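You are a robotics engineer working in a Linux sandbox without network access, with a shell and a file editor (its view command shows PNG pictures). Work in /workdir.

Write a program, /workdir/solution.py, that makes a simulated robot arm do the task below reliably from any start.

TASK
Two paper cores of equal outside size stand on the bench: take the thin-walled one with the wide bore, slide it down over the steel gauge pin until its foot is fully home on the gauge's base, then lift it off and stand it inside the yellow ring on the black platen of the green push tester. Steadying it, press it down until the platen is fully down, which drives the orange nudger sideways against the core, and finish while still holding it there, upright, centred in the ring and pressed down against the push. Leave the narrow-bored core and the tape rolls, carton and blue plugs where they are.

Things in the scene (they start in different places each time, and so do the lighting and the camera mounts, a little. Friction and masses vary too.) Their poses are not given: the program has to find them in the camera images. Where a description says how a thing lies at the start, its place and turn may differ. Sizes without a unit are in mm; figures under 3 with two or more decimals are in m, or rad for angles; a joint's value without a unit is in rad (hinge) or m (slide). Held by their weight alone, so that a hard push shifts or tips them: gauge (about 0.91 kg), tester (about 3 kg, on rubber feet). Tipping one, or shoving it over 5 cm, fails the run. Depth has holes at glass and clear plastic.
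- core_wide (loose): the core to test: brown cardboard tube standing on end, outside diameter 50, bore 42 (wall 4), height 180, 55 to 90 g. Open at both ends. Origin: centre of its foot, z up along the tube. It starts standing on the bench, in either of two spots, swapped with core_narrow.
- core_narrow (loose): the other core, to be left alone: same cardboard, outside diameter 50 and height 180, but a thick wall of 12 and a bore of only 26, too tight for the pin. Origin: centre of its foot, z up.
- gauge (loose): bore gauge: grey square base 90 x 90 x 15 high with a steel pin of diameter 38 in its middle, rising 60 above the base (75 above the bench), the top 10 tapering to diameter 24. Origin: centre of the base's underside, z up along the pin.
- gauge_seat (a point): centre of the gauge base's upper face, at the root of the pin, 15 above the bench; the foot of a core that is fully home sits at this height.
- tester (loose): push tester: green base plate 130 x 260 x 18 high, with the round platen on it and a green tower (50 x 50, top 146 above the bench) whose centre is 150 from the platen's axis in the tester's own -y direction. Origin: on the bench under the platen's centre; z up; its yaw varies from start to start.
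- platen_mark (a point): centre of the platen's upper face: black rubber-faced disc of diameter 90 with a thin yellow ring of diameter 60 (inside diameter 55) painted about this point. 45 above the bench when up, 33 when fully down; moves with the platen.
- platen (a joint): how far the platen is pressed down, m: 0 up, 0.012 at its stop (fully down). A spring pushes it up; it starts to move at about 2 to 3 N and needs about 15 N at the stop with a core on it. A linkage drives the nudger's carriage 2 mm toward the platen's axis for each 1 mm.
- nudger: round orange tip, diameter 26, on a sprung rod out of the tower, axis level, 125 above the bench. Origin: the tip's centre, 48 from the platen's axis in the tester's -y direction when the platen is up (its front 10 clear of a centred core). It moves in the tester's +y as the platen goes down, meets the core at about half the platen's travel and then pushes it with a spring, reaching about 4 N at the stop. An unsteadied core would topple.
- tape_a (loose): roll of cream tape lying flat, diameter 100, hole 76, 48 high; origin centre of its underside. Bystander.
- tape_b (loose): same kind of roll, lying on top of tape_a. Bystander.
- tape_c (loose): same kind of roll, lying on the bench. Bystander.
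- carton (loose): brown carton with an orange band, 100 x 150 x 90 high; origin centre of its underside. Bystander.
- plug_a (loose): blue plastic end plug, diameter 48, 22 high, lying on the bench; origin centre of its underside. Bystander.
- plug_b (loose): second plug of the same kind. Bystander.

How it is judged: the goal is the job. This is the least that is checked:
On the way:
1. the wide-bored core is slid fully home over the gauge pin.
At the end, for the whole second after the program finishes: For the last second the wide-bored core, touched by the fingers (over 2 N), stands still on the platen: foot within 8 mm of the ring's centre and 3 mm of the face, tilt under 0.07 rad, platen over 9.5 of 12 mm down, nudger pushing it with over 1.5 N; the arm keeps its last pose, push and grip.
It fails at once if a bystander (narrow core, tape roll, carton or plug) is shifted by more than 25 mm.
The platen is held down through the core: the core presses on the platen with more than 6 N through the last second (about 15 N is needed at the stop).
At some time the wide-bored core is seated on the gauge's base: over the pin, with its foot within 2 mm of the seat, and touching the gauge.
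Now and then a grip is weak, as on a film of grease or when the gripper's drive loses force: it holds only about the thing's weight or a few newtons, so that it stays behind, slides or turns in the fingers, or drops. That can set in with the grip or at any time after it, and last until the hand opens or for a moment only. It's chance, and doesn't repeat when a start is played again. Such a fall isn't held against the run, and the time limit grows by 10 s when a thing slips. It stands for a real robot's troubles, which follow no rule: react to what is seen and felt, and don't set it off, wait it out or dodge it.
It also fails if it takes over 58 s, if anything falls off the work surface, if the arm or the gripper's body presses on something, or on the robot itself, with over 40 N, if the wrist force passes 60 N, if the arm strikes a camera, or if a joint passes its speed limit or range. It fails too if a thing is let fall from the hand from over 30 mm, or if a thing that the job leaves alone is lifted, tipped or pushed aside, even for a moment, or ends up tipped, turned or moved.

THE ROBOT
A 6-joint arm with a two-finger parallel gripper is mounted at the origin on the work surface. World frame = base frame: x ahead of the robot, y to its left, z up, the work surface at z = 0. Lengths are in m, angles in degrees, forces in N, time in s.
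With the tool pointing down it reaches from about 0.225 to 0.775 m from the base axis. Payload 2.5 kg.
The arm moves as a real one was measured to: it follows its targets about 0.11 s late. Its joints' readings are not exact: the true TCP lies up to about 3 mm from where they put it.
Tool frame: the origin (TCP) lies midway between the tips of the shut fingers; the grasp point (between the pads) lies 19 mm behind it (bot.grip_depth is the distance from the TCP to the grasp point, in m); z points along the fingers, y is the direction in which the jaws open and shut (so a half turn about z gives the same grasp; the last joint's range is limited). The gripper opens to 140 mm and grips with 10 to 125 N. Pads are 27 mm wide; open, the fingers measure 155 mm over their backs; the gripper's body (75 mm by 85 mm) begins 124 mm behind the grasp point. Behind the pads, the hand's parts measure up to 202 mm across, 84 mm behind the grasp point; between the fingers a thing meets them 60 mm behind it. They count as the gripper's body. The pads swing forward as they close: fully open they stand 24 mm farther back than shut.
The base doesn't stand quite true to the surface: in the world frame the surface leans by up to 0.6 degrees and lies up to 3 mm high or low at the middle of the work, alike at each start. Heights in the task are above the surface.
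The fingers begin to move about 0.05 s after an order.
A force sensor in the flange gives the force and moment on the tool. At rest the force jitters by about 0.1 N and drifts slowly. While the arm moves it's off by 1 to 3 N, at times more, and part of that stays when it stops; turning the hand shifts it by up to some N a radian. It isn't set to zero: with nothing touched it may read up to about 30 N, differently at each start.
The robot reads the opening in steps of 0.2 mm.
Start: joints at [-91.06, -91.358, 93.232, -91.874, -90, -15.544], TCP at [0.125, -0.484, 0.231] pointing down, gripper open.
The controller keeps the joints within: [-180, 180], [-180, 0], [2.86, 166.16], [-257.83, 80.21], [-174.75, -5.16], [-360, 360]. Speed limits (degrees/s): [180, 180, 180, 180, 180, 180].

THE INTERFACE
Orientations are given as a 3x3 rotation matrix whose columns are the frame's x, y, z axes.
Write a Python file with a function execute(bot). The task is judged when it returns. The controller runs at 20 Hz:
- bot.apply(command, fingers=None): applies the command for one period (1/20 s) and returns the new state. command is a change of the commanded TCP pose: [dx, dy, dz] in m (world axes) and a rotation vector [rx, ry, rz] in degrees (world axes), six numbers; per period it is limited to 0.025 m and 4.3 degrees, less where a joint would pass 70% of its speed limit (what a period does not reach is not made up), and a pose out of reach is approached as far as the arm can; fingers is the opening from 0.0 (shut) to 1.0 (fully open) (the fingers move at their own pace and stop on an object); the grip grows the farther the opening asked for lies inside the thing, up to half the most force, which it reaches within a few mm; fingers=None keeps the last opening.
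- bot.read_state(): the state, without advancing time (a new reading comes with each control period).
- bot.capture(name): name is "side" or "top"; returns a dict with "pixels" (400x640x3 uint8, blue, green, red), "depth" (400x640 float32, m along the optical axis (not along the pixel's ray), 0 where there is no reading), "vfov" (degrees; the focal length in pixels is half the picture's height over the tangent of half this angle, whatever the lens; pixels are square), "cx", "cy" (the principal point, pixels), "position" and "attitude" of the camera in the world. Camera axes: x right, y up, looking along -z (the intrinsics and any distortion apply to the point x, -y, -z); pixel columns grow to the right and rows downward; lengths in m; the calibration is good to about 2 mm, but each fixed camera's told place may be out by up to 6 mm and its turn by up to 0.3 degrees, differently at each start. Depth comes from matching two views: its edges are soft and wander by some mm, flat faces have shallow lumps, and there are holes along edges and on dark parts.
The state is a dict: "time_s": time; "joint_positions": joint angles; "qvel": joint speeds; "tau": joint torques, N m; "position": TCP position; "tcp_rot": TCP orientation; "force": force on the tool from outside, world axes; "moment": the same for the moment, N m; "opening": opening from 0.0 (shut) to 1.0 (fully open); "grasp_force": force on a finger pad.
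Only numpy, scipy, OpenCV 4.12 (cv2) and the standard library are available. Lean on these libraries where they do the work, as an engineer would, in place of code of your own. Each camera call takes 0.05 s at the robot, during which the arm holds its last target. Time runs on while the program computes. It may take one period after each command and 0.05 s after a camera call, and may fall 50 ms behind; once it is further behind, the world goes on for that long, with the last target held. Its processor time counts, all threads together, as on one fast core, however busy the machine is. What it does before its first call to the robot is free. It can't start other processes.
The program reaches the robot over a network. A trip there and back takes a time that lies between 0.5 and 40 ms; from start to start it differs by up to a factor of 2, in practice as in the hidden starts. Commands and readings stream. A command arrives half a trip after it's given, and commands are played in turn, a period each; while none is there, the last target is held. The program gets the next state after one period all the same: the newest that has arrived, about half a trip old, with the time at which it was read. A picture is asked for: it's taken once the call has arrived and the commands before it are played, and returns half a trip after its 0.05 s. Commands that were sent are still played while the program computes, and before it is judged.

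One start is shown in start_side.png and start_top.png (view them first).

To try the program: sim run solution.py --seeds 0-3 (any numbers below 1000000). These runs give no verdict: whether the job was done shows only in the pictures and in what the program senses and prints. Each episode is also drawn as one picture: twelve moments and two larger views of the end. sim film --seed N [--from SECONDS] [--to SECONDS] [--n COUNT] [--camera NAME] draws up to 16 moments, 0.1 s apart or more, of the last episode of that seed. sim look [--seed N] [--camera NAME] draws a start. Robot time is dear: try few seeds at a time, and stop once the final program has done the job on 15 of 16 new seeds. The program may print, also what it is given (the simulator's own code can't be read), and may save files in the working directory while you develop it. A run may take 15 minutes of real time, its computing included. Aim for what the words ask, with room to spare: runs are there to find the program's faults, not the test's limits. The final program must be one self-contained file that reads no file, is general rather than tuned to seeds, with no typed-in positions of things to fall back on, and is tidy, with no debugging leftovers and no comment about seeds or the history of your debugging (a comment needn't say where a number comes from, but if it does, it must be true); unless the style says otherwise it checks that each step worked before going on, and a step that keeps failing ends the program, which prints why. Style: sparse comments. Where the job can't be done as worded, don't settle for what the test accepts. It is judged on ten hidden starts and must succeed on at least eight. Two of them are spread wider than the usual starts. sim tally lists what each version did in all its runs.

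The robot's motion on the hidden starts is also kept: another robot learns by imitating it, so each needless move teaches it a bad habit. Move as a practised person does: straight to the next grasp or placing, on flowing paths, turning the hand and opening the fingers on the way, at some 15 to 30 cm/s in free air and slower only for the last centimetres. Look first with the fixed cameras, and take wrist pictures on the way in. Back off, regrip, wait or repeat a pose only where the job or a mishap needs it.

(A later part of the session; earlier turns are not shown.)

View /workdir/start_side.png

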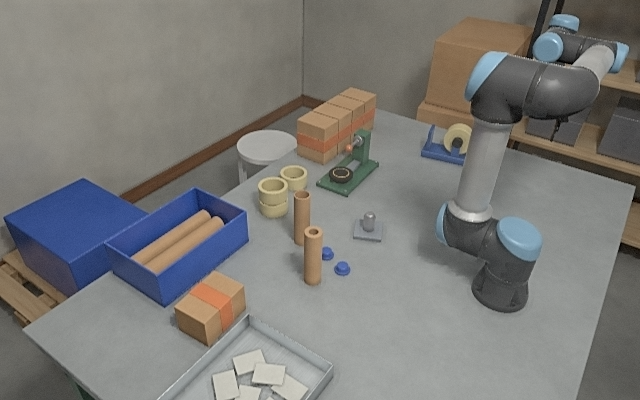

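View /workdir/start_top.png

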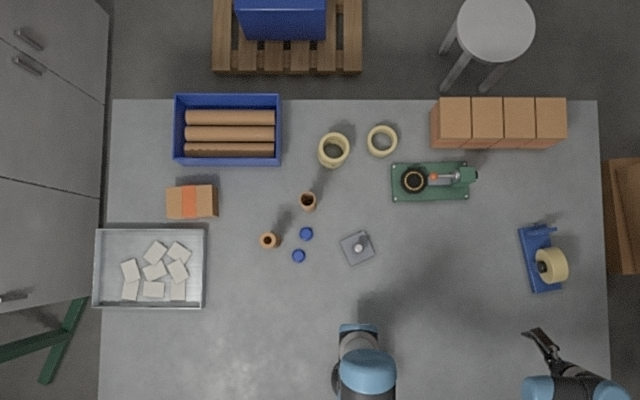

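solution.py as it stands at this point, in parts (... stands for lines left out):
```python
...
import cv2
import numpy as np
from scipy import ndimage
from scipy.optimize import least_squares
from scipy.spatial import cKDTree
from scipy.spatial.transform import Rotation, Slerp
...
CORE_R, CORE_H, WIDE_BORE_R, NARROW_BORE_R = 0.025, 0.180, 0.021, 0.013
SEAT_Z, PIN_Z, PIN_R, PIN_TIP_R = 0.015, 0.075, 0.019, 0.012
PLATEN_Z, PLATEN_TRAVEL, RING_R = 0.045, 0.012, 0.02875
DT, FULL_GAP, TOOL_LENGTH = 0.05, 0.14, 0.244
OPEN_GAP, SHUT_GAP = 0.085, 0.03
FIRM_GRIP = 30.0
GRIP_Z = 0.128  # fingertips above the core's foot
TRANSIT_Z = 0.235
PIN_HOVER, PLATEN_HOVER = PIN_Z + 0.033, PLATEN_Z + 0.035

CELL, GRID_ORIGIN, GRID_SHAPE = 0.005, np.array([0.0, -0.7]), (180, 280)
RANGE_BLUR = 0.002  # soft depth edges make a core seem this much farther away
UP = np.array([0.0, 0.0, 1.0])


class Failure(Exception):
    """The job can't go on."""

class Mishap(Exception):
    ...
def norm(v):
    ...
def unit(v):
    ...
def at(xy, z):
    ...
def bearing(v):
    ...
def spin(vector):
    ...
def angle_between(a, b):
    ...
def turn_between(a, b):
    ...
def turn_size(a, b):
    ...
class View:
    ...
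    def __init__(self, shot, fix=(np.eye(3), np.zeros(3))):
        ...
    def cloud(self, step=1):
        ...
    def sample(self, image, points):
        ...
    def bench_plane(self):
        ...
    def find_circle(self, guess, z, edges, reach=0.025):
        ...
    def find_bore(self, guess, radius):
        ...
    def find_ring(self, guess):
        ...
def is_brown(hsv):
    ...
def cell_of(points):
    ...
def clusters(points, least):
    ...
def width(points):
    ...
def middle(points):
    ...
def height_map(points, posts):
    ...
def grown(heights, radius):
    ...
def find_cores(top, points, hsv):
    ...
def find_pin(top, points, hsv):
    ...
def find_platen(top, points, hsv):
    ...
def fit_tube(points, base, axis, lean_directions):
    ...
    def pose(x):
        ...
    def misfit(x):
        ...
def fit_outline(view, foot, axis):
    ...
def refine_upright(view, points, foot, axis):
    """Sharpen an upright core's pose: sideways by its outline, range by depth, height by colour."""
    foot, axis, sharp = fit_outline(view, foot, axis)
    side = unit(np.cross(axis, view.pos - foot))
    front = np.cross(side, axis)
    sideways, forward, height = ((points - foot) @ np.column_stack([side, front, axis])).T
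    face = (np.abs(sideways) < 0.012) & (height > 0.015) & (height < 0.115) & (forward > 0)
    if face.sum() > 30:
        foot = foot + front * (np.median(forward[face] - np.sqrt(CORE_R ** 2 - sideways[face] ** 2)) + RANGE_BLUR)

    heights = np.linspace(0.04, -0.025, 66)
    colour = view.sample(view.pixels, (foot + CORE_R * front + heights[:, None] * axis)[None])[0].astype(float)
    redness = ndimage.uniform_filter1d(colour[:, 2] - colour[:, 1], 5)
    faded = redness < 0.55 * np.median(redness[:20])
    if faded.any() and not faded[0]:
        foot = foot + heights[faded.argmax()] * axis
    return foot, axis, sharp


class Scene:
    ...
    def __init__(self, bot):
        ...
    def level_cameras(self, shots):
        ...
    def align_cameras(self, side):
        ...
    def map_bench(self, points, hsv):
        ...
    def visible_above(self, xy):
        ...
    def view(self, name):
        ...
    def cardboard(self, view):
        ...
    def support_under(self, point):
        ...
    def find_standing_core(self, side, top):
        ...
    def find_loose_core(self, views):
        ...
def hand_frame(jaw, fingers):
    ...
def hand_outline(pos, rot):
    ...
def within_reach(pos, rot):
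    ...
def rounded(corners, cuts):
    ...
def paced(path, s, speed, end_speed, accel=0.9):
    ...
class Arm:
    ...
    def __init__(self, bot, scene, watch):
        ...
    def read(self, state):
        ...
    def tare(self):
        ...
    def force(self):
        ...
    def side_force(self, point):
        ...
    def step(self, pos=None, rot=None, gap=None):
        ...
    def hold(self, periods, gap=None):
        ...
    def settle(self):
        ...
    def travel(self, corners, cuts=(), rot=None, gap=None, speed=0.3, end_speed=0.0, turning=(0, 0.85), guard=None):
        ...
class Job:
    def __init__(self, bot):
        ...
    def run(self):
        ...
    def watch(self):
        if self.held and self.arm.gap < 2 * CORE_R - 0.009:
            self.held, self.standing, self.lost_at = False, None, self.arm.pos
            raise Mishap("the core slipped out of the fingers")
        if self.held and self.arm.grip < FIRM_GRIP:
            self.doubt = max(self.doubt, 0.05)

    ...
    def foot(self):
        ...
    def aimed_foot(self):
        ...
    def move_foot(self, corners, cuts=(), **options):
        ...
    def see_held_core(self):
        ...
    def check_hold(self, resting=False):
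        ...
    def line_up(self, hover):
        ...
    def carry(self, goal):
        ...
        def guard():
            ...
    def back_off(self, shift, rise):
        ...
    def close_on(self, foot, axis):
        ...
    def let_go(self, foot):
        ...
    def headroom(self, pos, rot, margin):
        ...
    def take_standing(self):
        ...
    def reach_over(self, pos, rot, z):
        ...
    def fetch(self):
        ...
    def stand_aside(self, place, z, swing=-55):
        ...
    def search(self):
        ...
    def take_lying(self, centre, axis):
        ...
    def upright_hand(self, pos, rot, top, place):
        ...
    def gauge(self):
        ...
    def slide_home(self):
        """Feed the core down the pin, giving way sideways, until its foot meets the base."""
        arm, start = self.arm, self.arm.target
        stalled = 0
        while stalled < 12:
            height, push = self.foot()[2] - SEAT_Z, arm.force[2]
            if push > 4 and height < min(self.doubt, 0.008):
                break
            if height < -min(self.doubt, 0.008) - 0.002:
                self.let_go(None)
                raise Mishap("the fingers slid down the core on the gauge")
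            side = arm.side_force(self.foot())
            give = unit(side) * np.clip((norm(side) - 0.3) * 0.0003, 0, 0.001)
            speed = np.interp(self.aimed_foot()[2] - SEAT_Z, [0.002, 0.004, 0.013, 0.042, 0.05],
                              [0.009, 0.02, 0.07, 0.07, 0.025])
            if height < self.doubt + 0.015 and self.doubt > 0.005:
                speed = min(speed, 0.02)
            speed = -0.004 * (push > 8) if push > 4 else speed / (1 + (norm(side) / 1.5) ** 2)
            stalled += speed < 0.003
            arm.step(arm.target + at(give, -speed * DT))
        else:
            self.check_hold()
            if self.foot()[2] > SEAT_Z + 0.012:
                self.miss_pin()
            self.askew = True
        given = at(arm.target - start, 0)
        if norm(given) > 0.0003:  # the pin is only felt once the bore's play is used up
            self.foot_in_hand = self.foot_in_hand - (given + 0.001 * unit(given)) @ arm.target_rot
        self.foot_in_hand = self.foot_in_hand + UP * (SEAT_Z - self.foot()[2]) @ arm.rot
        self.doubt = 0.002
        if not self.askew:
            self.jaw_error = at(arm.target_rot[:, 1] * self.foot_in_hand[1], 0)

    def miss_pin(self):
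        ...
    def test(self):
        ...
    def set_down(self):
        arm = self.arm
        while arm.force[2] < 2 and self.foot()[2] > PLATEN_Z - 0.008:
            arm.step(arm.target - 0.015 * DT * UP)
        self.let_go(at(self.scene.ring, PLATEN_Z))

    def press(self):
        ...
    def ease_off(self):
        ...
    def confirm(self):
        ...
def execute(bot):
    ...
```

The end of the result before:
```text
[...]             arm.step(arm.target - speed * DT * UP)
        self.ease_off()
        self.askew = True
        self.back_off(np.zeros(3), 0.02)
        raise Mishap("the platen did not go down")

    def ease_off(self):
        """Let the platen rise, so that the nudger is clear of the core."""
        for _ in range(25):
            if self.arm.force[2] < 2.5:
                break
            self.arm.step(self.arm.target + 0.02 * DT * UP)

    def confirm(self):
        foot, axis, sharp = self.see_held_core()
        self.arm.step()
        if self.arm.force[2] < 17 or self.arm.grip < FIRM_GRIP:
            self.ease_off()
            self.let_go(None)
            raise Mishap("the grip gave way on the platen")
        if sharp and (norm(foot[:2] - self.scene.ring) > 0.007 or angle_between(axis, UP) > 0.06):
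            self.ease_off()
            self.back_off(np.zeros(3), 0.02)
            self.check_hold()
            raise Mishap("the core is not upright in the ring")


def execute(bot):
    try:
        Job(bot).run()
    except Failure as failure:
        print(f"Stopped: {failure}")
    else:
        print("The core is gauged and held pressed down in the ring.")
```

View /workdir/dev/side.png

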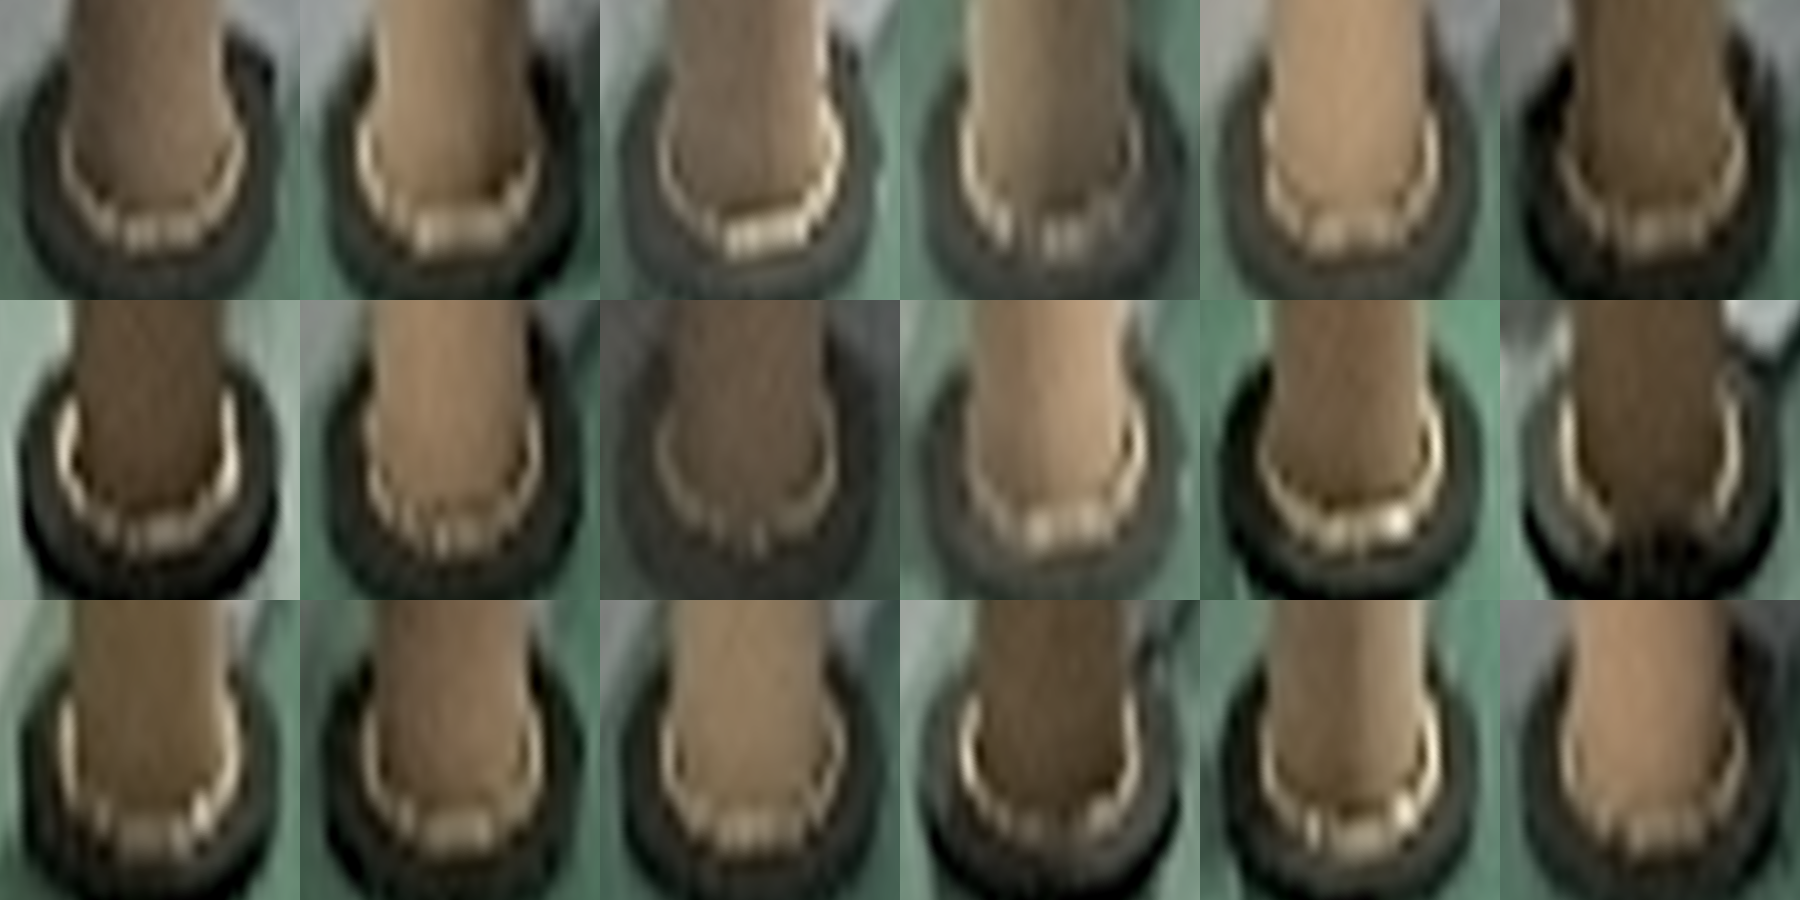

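```bash
cd /workdir; python3 - <<'E'
s=open('solution.py').read()
def rep(a,b):
    global s
    assert s.count(a)==1,(a,s.count(a)); s=s.replace(a,b)
rep('''            if push > 4 and height < min(self.doubt, 0.008):
                break
''','''            if push > 4 and height < min(self.doubt, 0.008):
                arm.hold(2)
                if arm.force[2] > 4:
                    break
                push = arm.force[2]
''')
rep("if self.held and self.arm.gap < 2 * CORE_R - 0.009:","if self.held and self.arm.gap < 2 * CORE_R - 0.009 and self.arm.grip < 5:")
rep("while arm.force[2] < 2 and","while arm.force[2] < 3 and")
rep("# soft depth edges make a core seem this much farther away","# depth puts a core about this much too far away")
s=s.replace("RANGE_BLUR","RANGE_BIAS")
open('solution.py','w').write(s)
E
python3 -m pyflakes solution.py 2>&1 | head -3; sim run solution.py --seeds 200-207 | grep -v printed:
```

```text
seed 200: ran (13.85 s, 0.07 s of it while the program computed)
  peaks (forces smoothed over 0.04 s; joint_speed as a share of its limit): {'wrist_N': 24.13, 'joint_speed': 0.27}
    The core is gauged and held pressed down in the ring.
seed 201: ran (13.53 s, 0.07 s of it while the program computed)
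  peaks (forces smoothed over 0.04 s; joint_speed as a share of its limit): {'wrist_N': 27.8, 'joint_speed': 0.26}
    The core is gauged and held pressed down in the ring.
seed 202: ran (13.32 s, 0.08 s of it while the program computed)
  peaks (forces smoothed over 0.04 s; joint_speed as a share of its limit): {'wrist_N': 26.26, 'joint_speed': 0.27}
    The core is gauged and held pressed down in the ring.
seed 203: ran (13.99 s, 0.07 s of it while the program computed)
  peaks (forces smoothed over 0.04 s; joint_speed as a share of its limit): {'wrist_N': 26.22, 'joint_speed': 0.28}
    The core is gauged and held pressed down in the ring.
seed 204: ran (13.11 s, 0.06 s of it while the program computed)
  peaks (forces smoothed over 0.04 s; joint_speed as a share of its limit): {'wrist_N': 26.97, 'joint_speed': 0.27}
    The core is gauged and held pressed down in the ring.
seed 205: ran (13.84 s, 0.05 s of it while the program computed)
  peaks (forces smoothed over 0.04 s; joint_speed as a share of its limit): {'wrist_N': 22.23, 'joint_speed': 0.26}
    The core is gauged and held pressed down in the ring.
seed 206: ran (13.95 s, 0.08 s of it while the program computed)
  peaks (forces smoothed over 0.04 s; joint_speed as a share of its limit): {'wrist_N': 25.47, 'joint_speed': 0.27}
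    The core is gauged and held pressed down in the ring.
seed 207: ran (12.7 s, 0.08 s of it while the program computed)
  peaks (forces smoothed over 0.04 s; joint_speed as a share of its limit): {'wrist_N': 25.2, 'joint_speed': 0.24}
    The core is gauged and held pressed down in the ring.
seed 200 drawn, picture: /workdir/pics/film_78_200.png
seed 201 drawn, picture: /workdir/pics/film_78_201.png
seed 202 drawn, picture: /workdir/pics/film_78_202.png
seed 203 drawn, picture: /workdir/pics/film_78_203.png
seed 204 drawn, picture: /workdir/pics/film_78_204.png
seed 205 drawn, picture: /workdir/pics/film_78_205.png
seed 206 drawn, picture: /workdir/pics/film_78_206.png
seed 207 drawn, picture: /workdir/pics/film_78_207.png
8 run
```

```bash
cd /workdir; sim run solution.py --seeds 208-215 | grep -v -e printed: -e drawn; python3 - <<'E'
import cv2,glob,numpy as np
fs=[glob.glob('/workdir/pics/film_*_%d.png'%s)[0] for s in range(200,216)]
for k in(0,1):
    t=[]
    for f in fs[8*k:8*k+8]:
        im=cv2.imread(f); row=[cv2.resize(im[y+45:y+195,x+70:x+230],None,fx=1.9,fy=1.9,interpolation=cv2.INTER_CUBIC) for x,y in((0,0),(600,225))]
        row.append(cv2.resize(im[675+90:675+390,600+140:600+460],(304,285))); t.append(np.hstack(row))
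    cv2.imwrite('/workdir/dev/end%d.png'%k,np.vstack([np.hstack(t[i:i+2]) for i in range(0,8,2)]))
E
sim tally | tail -8
```

View /workdir/dev/end0.png

View /workdir/dev/end1.png

```text
seed 208: ran (13.52 s, 0.08 s of it while the program computed)
  peaks (forces smoothed over 0.04 s; joint_speed as a share of its limit): {'wrist_N': 26.35, 'joint_speed': 0.26}
    The core is gauged and held pressed down in the ring.
seed 209: ran (13.6 s, 0.08 s of it while the program computed)
  peaks (forces smoothed over 0.04 s; joint_speed as a share of its limit): {'wrist_N': 25.55, 'joint_speed': 0.25}
    The core is gauged and held pressed down in the ring.
seed 210: ran (13.53 s, 0.07 s of it while the program computed)
  peaks (forces smoothed over 0.04 s; joint_speed as a share of its limit): {'wrist_N': 23.73, 'joint_speed': 0.26}
    The core is gauged and held pressed down in the ring.
seed 211: ran (13.52 s, 0.07 s of it while the program computed)
  peaks (forces smoothed over 0.04 s; joint_speed as a share of its limit): {'wrist_N': 26.25, 'joint_speed': 0.26}
    The core is gauged and held pressed down in the ring.
seed 212: ran (13.62 s, 0.07 s of it while the program computed)
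  peaks (forces smoothed over 0.04 s; joint_speed as a share of its limit): {'wrist_N': 27.24, 'joint_speed': 0.22}
    The core is gauged and held pressed down in the ring.
seed 213: ran (13.19 s, 0.07 s of it while the program computed)
  peaks (forces smoothed over 0.04 s; joint_speed as a share of its limit): {'wrist_N': 24.23, 'joint_speed': 0.25}
    The core is gauged and held pressed down in the ring.
seed 214: ran (13.55 s, 0.06 s of it while the program computed)
  peaks (forces smoothed over 0.04 s; joint_speed as a share of its limit): {'wrist_N': 26.36, 'joint_speed': 0.28}
    The core is gauged and held pressed down in the ring.
seed 215: ran (12.49 s, 0.06 s of it while the program computed)
  peaks (forces smoothed over 0.04 s; joint_speed as a share of its limit): {'wrist_N': 22.8, 'joint_speed': 0.26}
    The core is gauged and held pressed down in the ring.
8 run
version 13, dev/p.py: 2 runs, on seeds 17-18; peak wrist force 26 N, highest fall 2 mm, largest shift of a thing to be left alone 0 mm
version 14, dev/p.py: 1 runs, on seeds 19; peak wrist force 26 N, highest fall 0 mm, largest shift of a thing to be left alone 0 mm
version 15, dev/p.py: 1 runs, on seeds 20; peak wrist force 31 N, highest fall 24 mm, largest shift of a thing to be left alone 0 mm
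version 16, dev/p.py: 1 runs, on seeds 21; peak wrist force 4 N, highest fall 60 mm, largest shift of a thing to be left alone 0 mm
version 17, dev/p.py: 1 runs, on seeds 22; peak wrist force 63 N, highest fall 15 mm, largest shift of a thing to be left alone 0 mm
version 18, dev/p.py: 1 runs, on seeds 23; peak wrist force 27 N, highest fall 15 mm, largest shift of a thing to be left alone 0 mm
version 19, dev/p.py: 1 runs, on seeds 24; peak wrist force 32 N, highest fall 0 mm, largest shift of a thing to be left alone 0 mm
version 20, solution.py as it stands: 16 runs, on seeds 200-215; peak wrist force 28 N, highest fall 0 mm, largest shift of a thing to be left alone 0 mm
```

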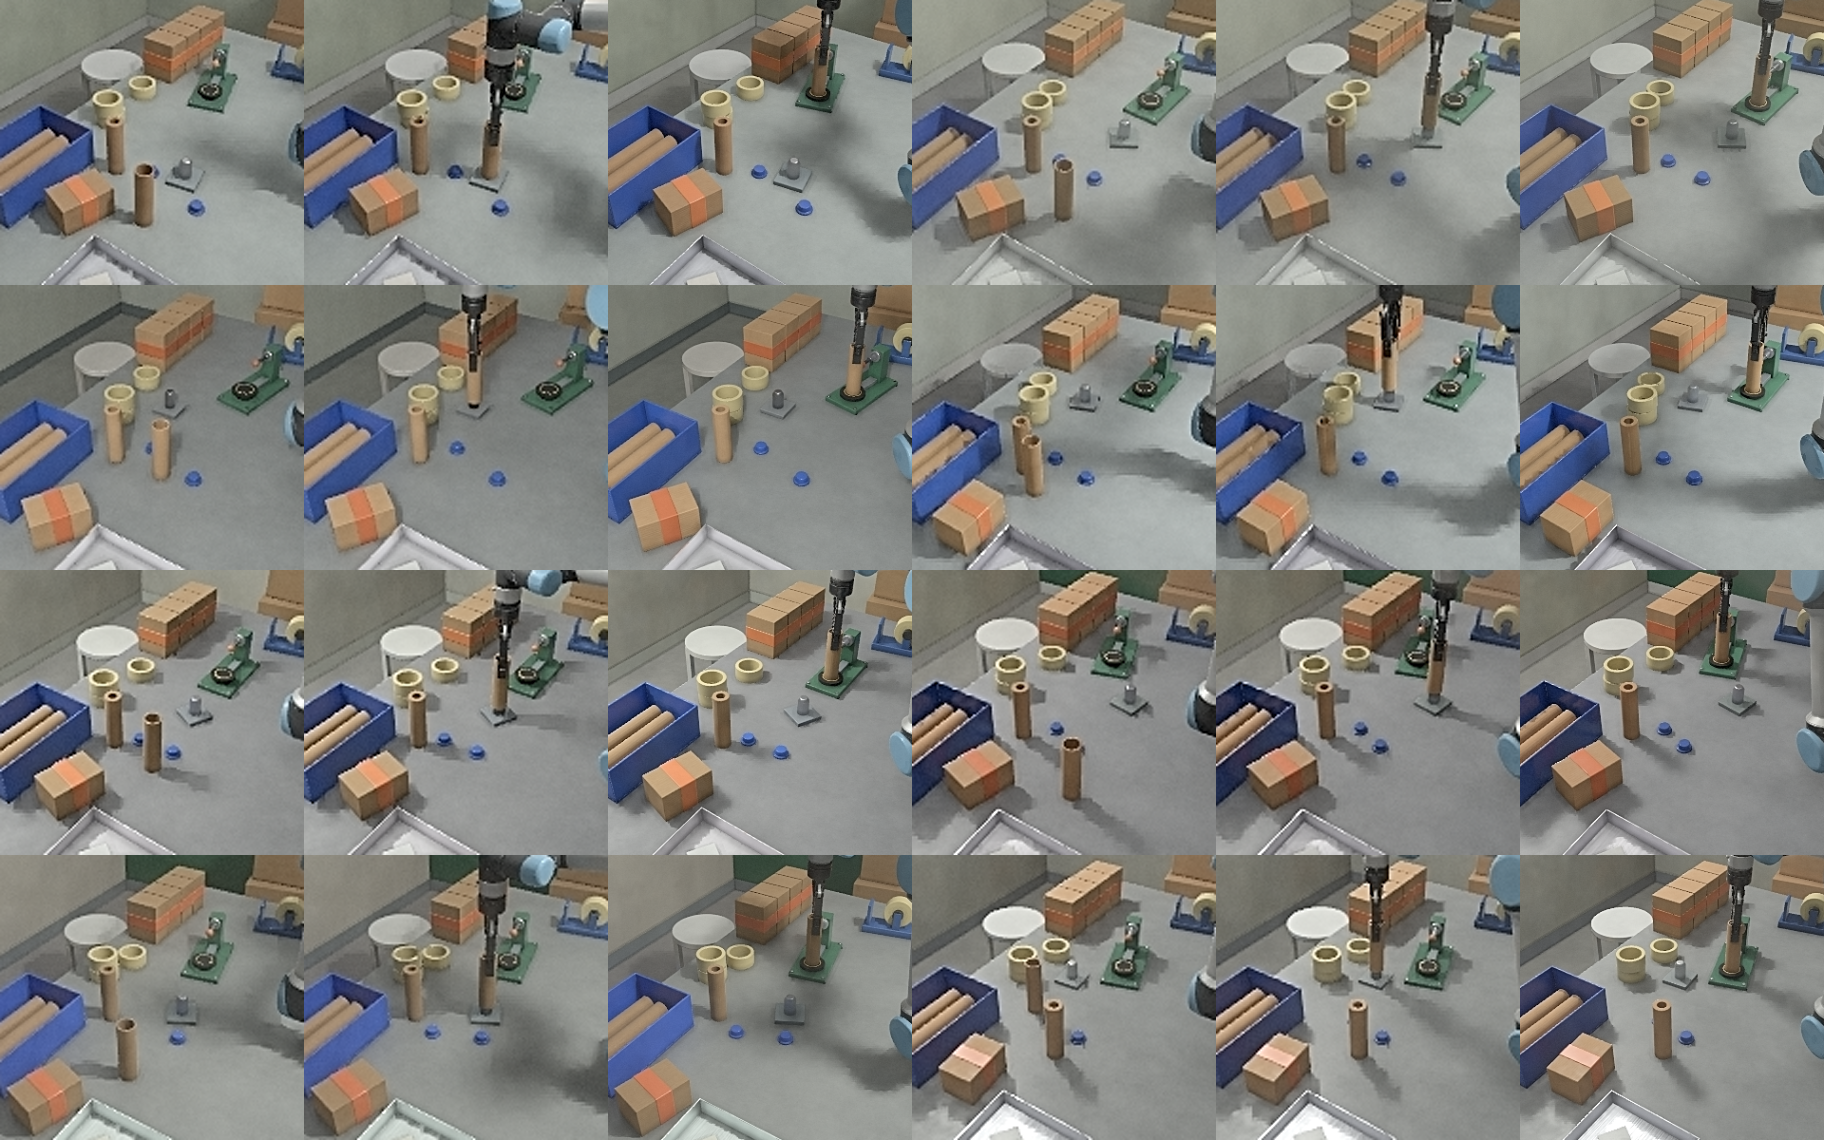

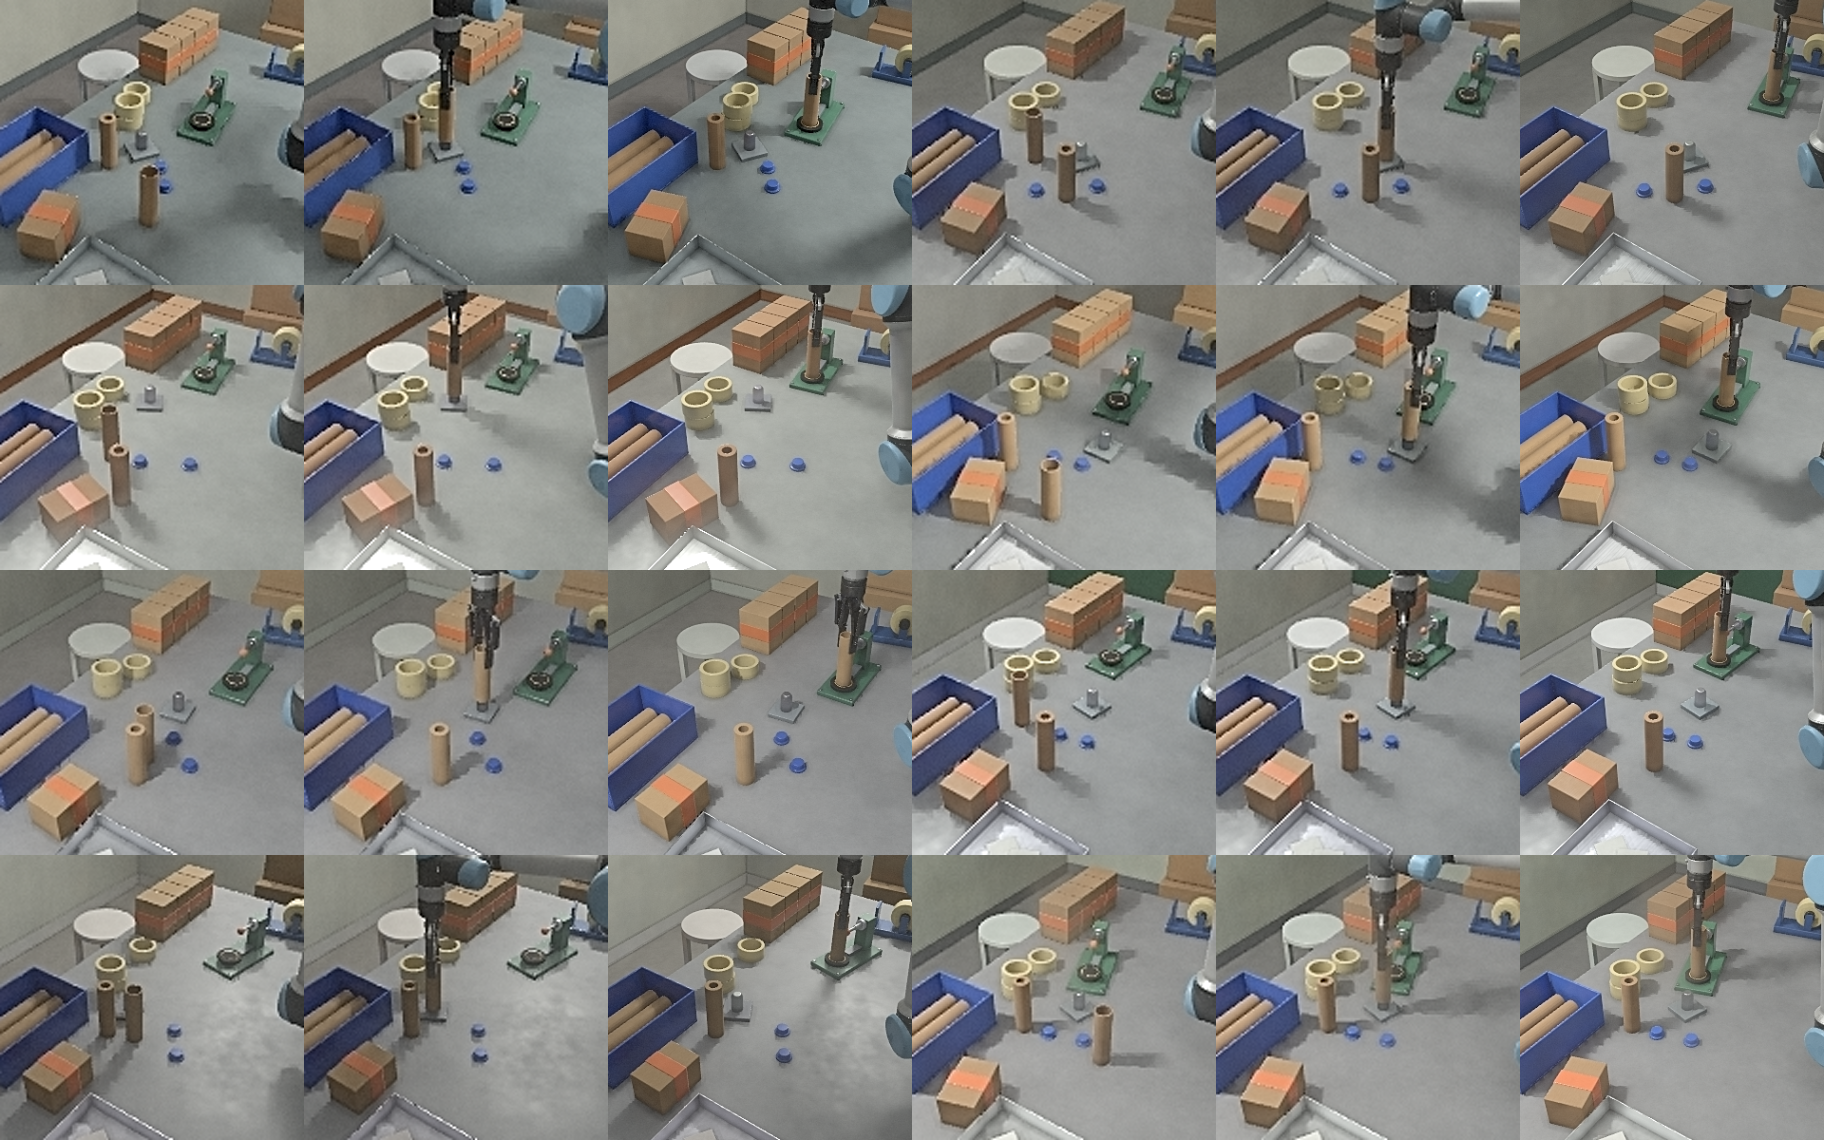

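```bash
cd /workdir; sim tally
```

```text
versions 1-8: 57 runs
version 9, dev/p.py: 1 runs, on seeds 11; peak wrist force 25 N, highest fall 72 mm, largest shift of a thing to be left alone 0 mm
version 10, dev/p.py: 1 runs, on seeds 109; peak wrist force 26 N, highest fall 0 mm, largest shift of a thing to be left alone 0 mm
version 11, dev/p.py: 2 runs, on seeds 14-15; peak wrist force 20 N, highest fall 62 mm, largest shift of a thing to be left alone 0 mm
version 12, dev/p.py: 1 runs, on seeds 16; peak wrist force 24 N, highest fall 0 mm, largest shift of a thing to be left alone 0 mm
version 13, dev/p.py: 2 runs, on seeds 17-18; peak wrist force 26 N, highest fall 2 mm, largest shift of a thing to be left alone 0 mm
version 14, dev/p.py: 1 runs, on seeds 19; peak wrist force 26 N, highest fall 0 mm, largest shift of a thing to be left alone 0 mm
version 15, dev/p.py: 1 runs, on seeds 20; peak wrist force 31 N, highest fall 24 mm, largest shift of a thing to be left alone 0 mm
version 16, dev/p.py: 1 runs, on seeds 21; peak wrist force 4 N, highest fall 60 mm, largest shift of a thing to be left alone 0 mm
version 17, dev/p.py: 1 runs, on seeds 22; peak wrist force 63 N, highest fall 15 mm, largest shift of a thing to be left alone 0 mm
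version 18, dev/p.py: 1 runs, on seeds 23; peak wrist force 27 N, highest fall 15 mm, largest shift of a thing to be left alone 0 mm
version 19, dev/p.py: 1 runs, on seeds 24; peak wrist force 32 N, highest fall 0 mm, largest shift of a thing to be left alone 0 mm
version 20, solution.py as it stands: 16 runs, on seeds 200-215; peak wrist force 28 N, highest fall 0 mm, largest shift of a thing to be left alone 0 mm
```

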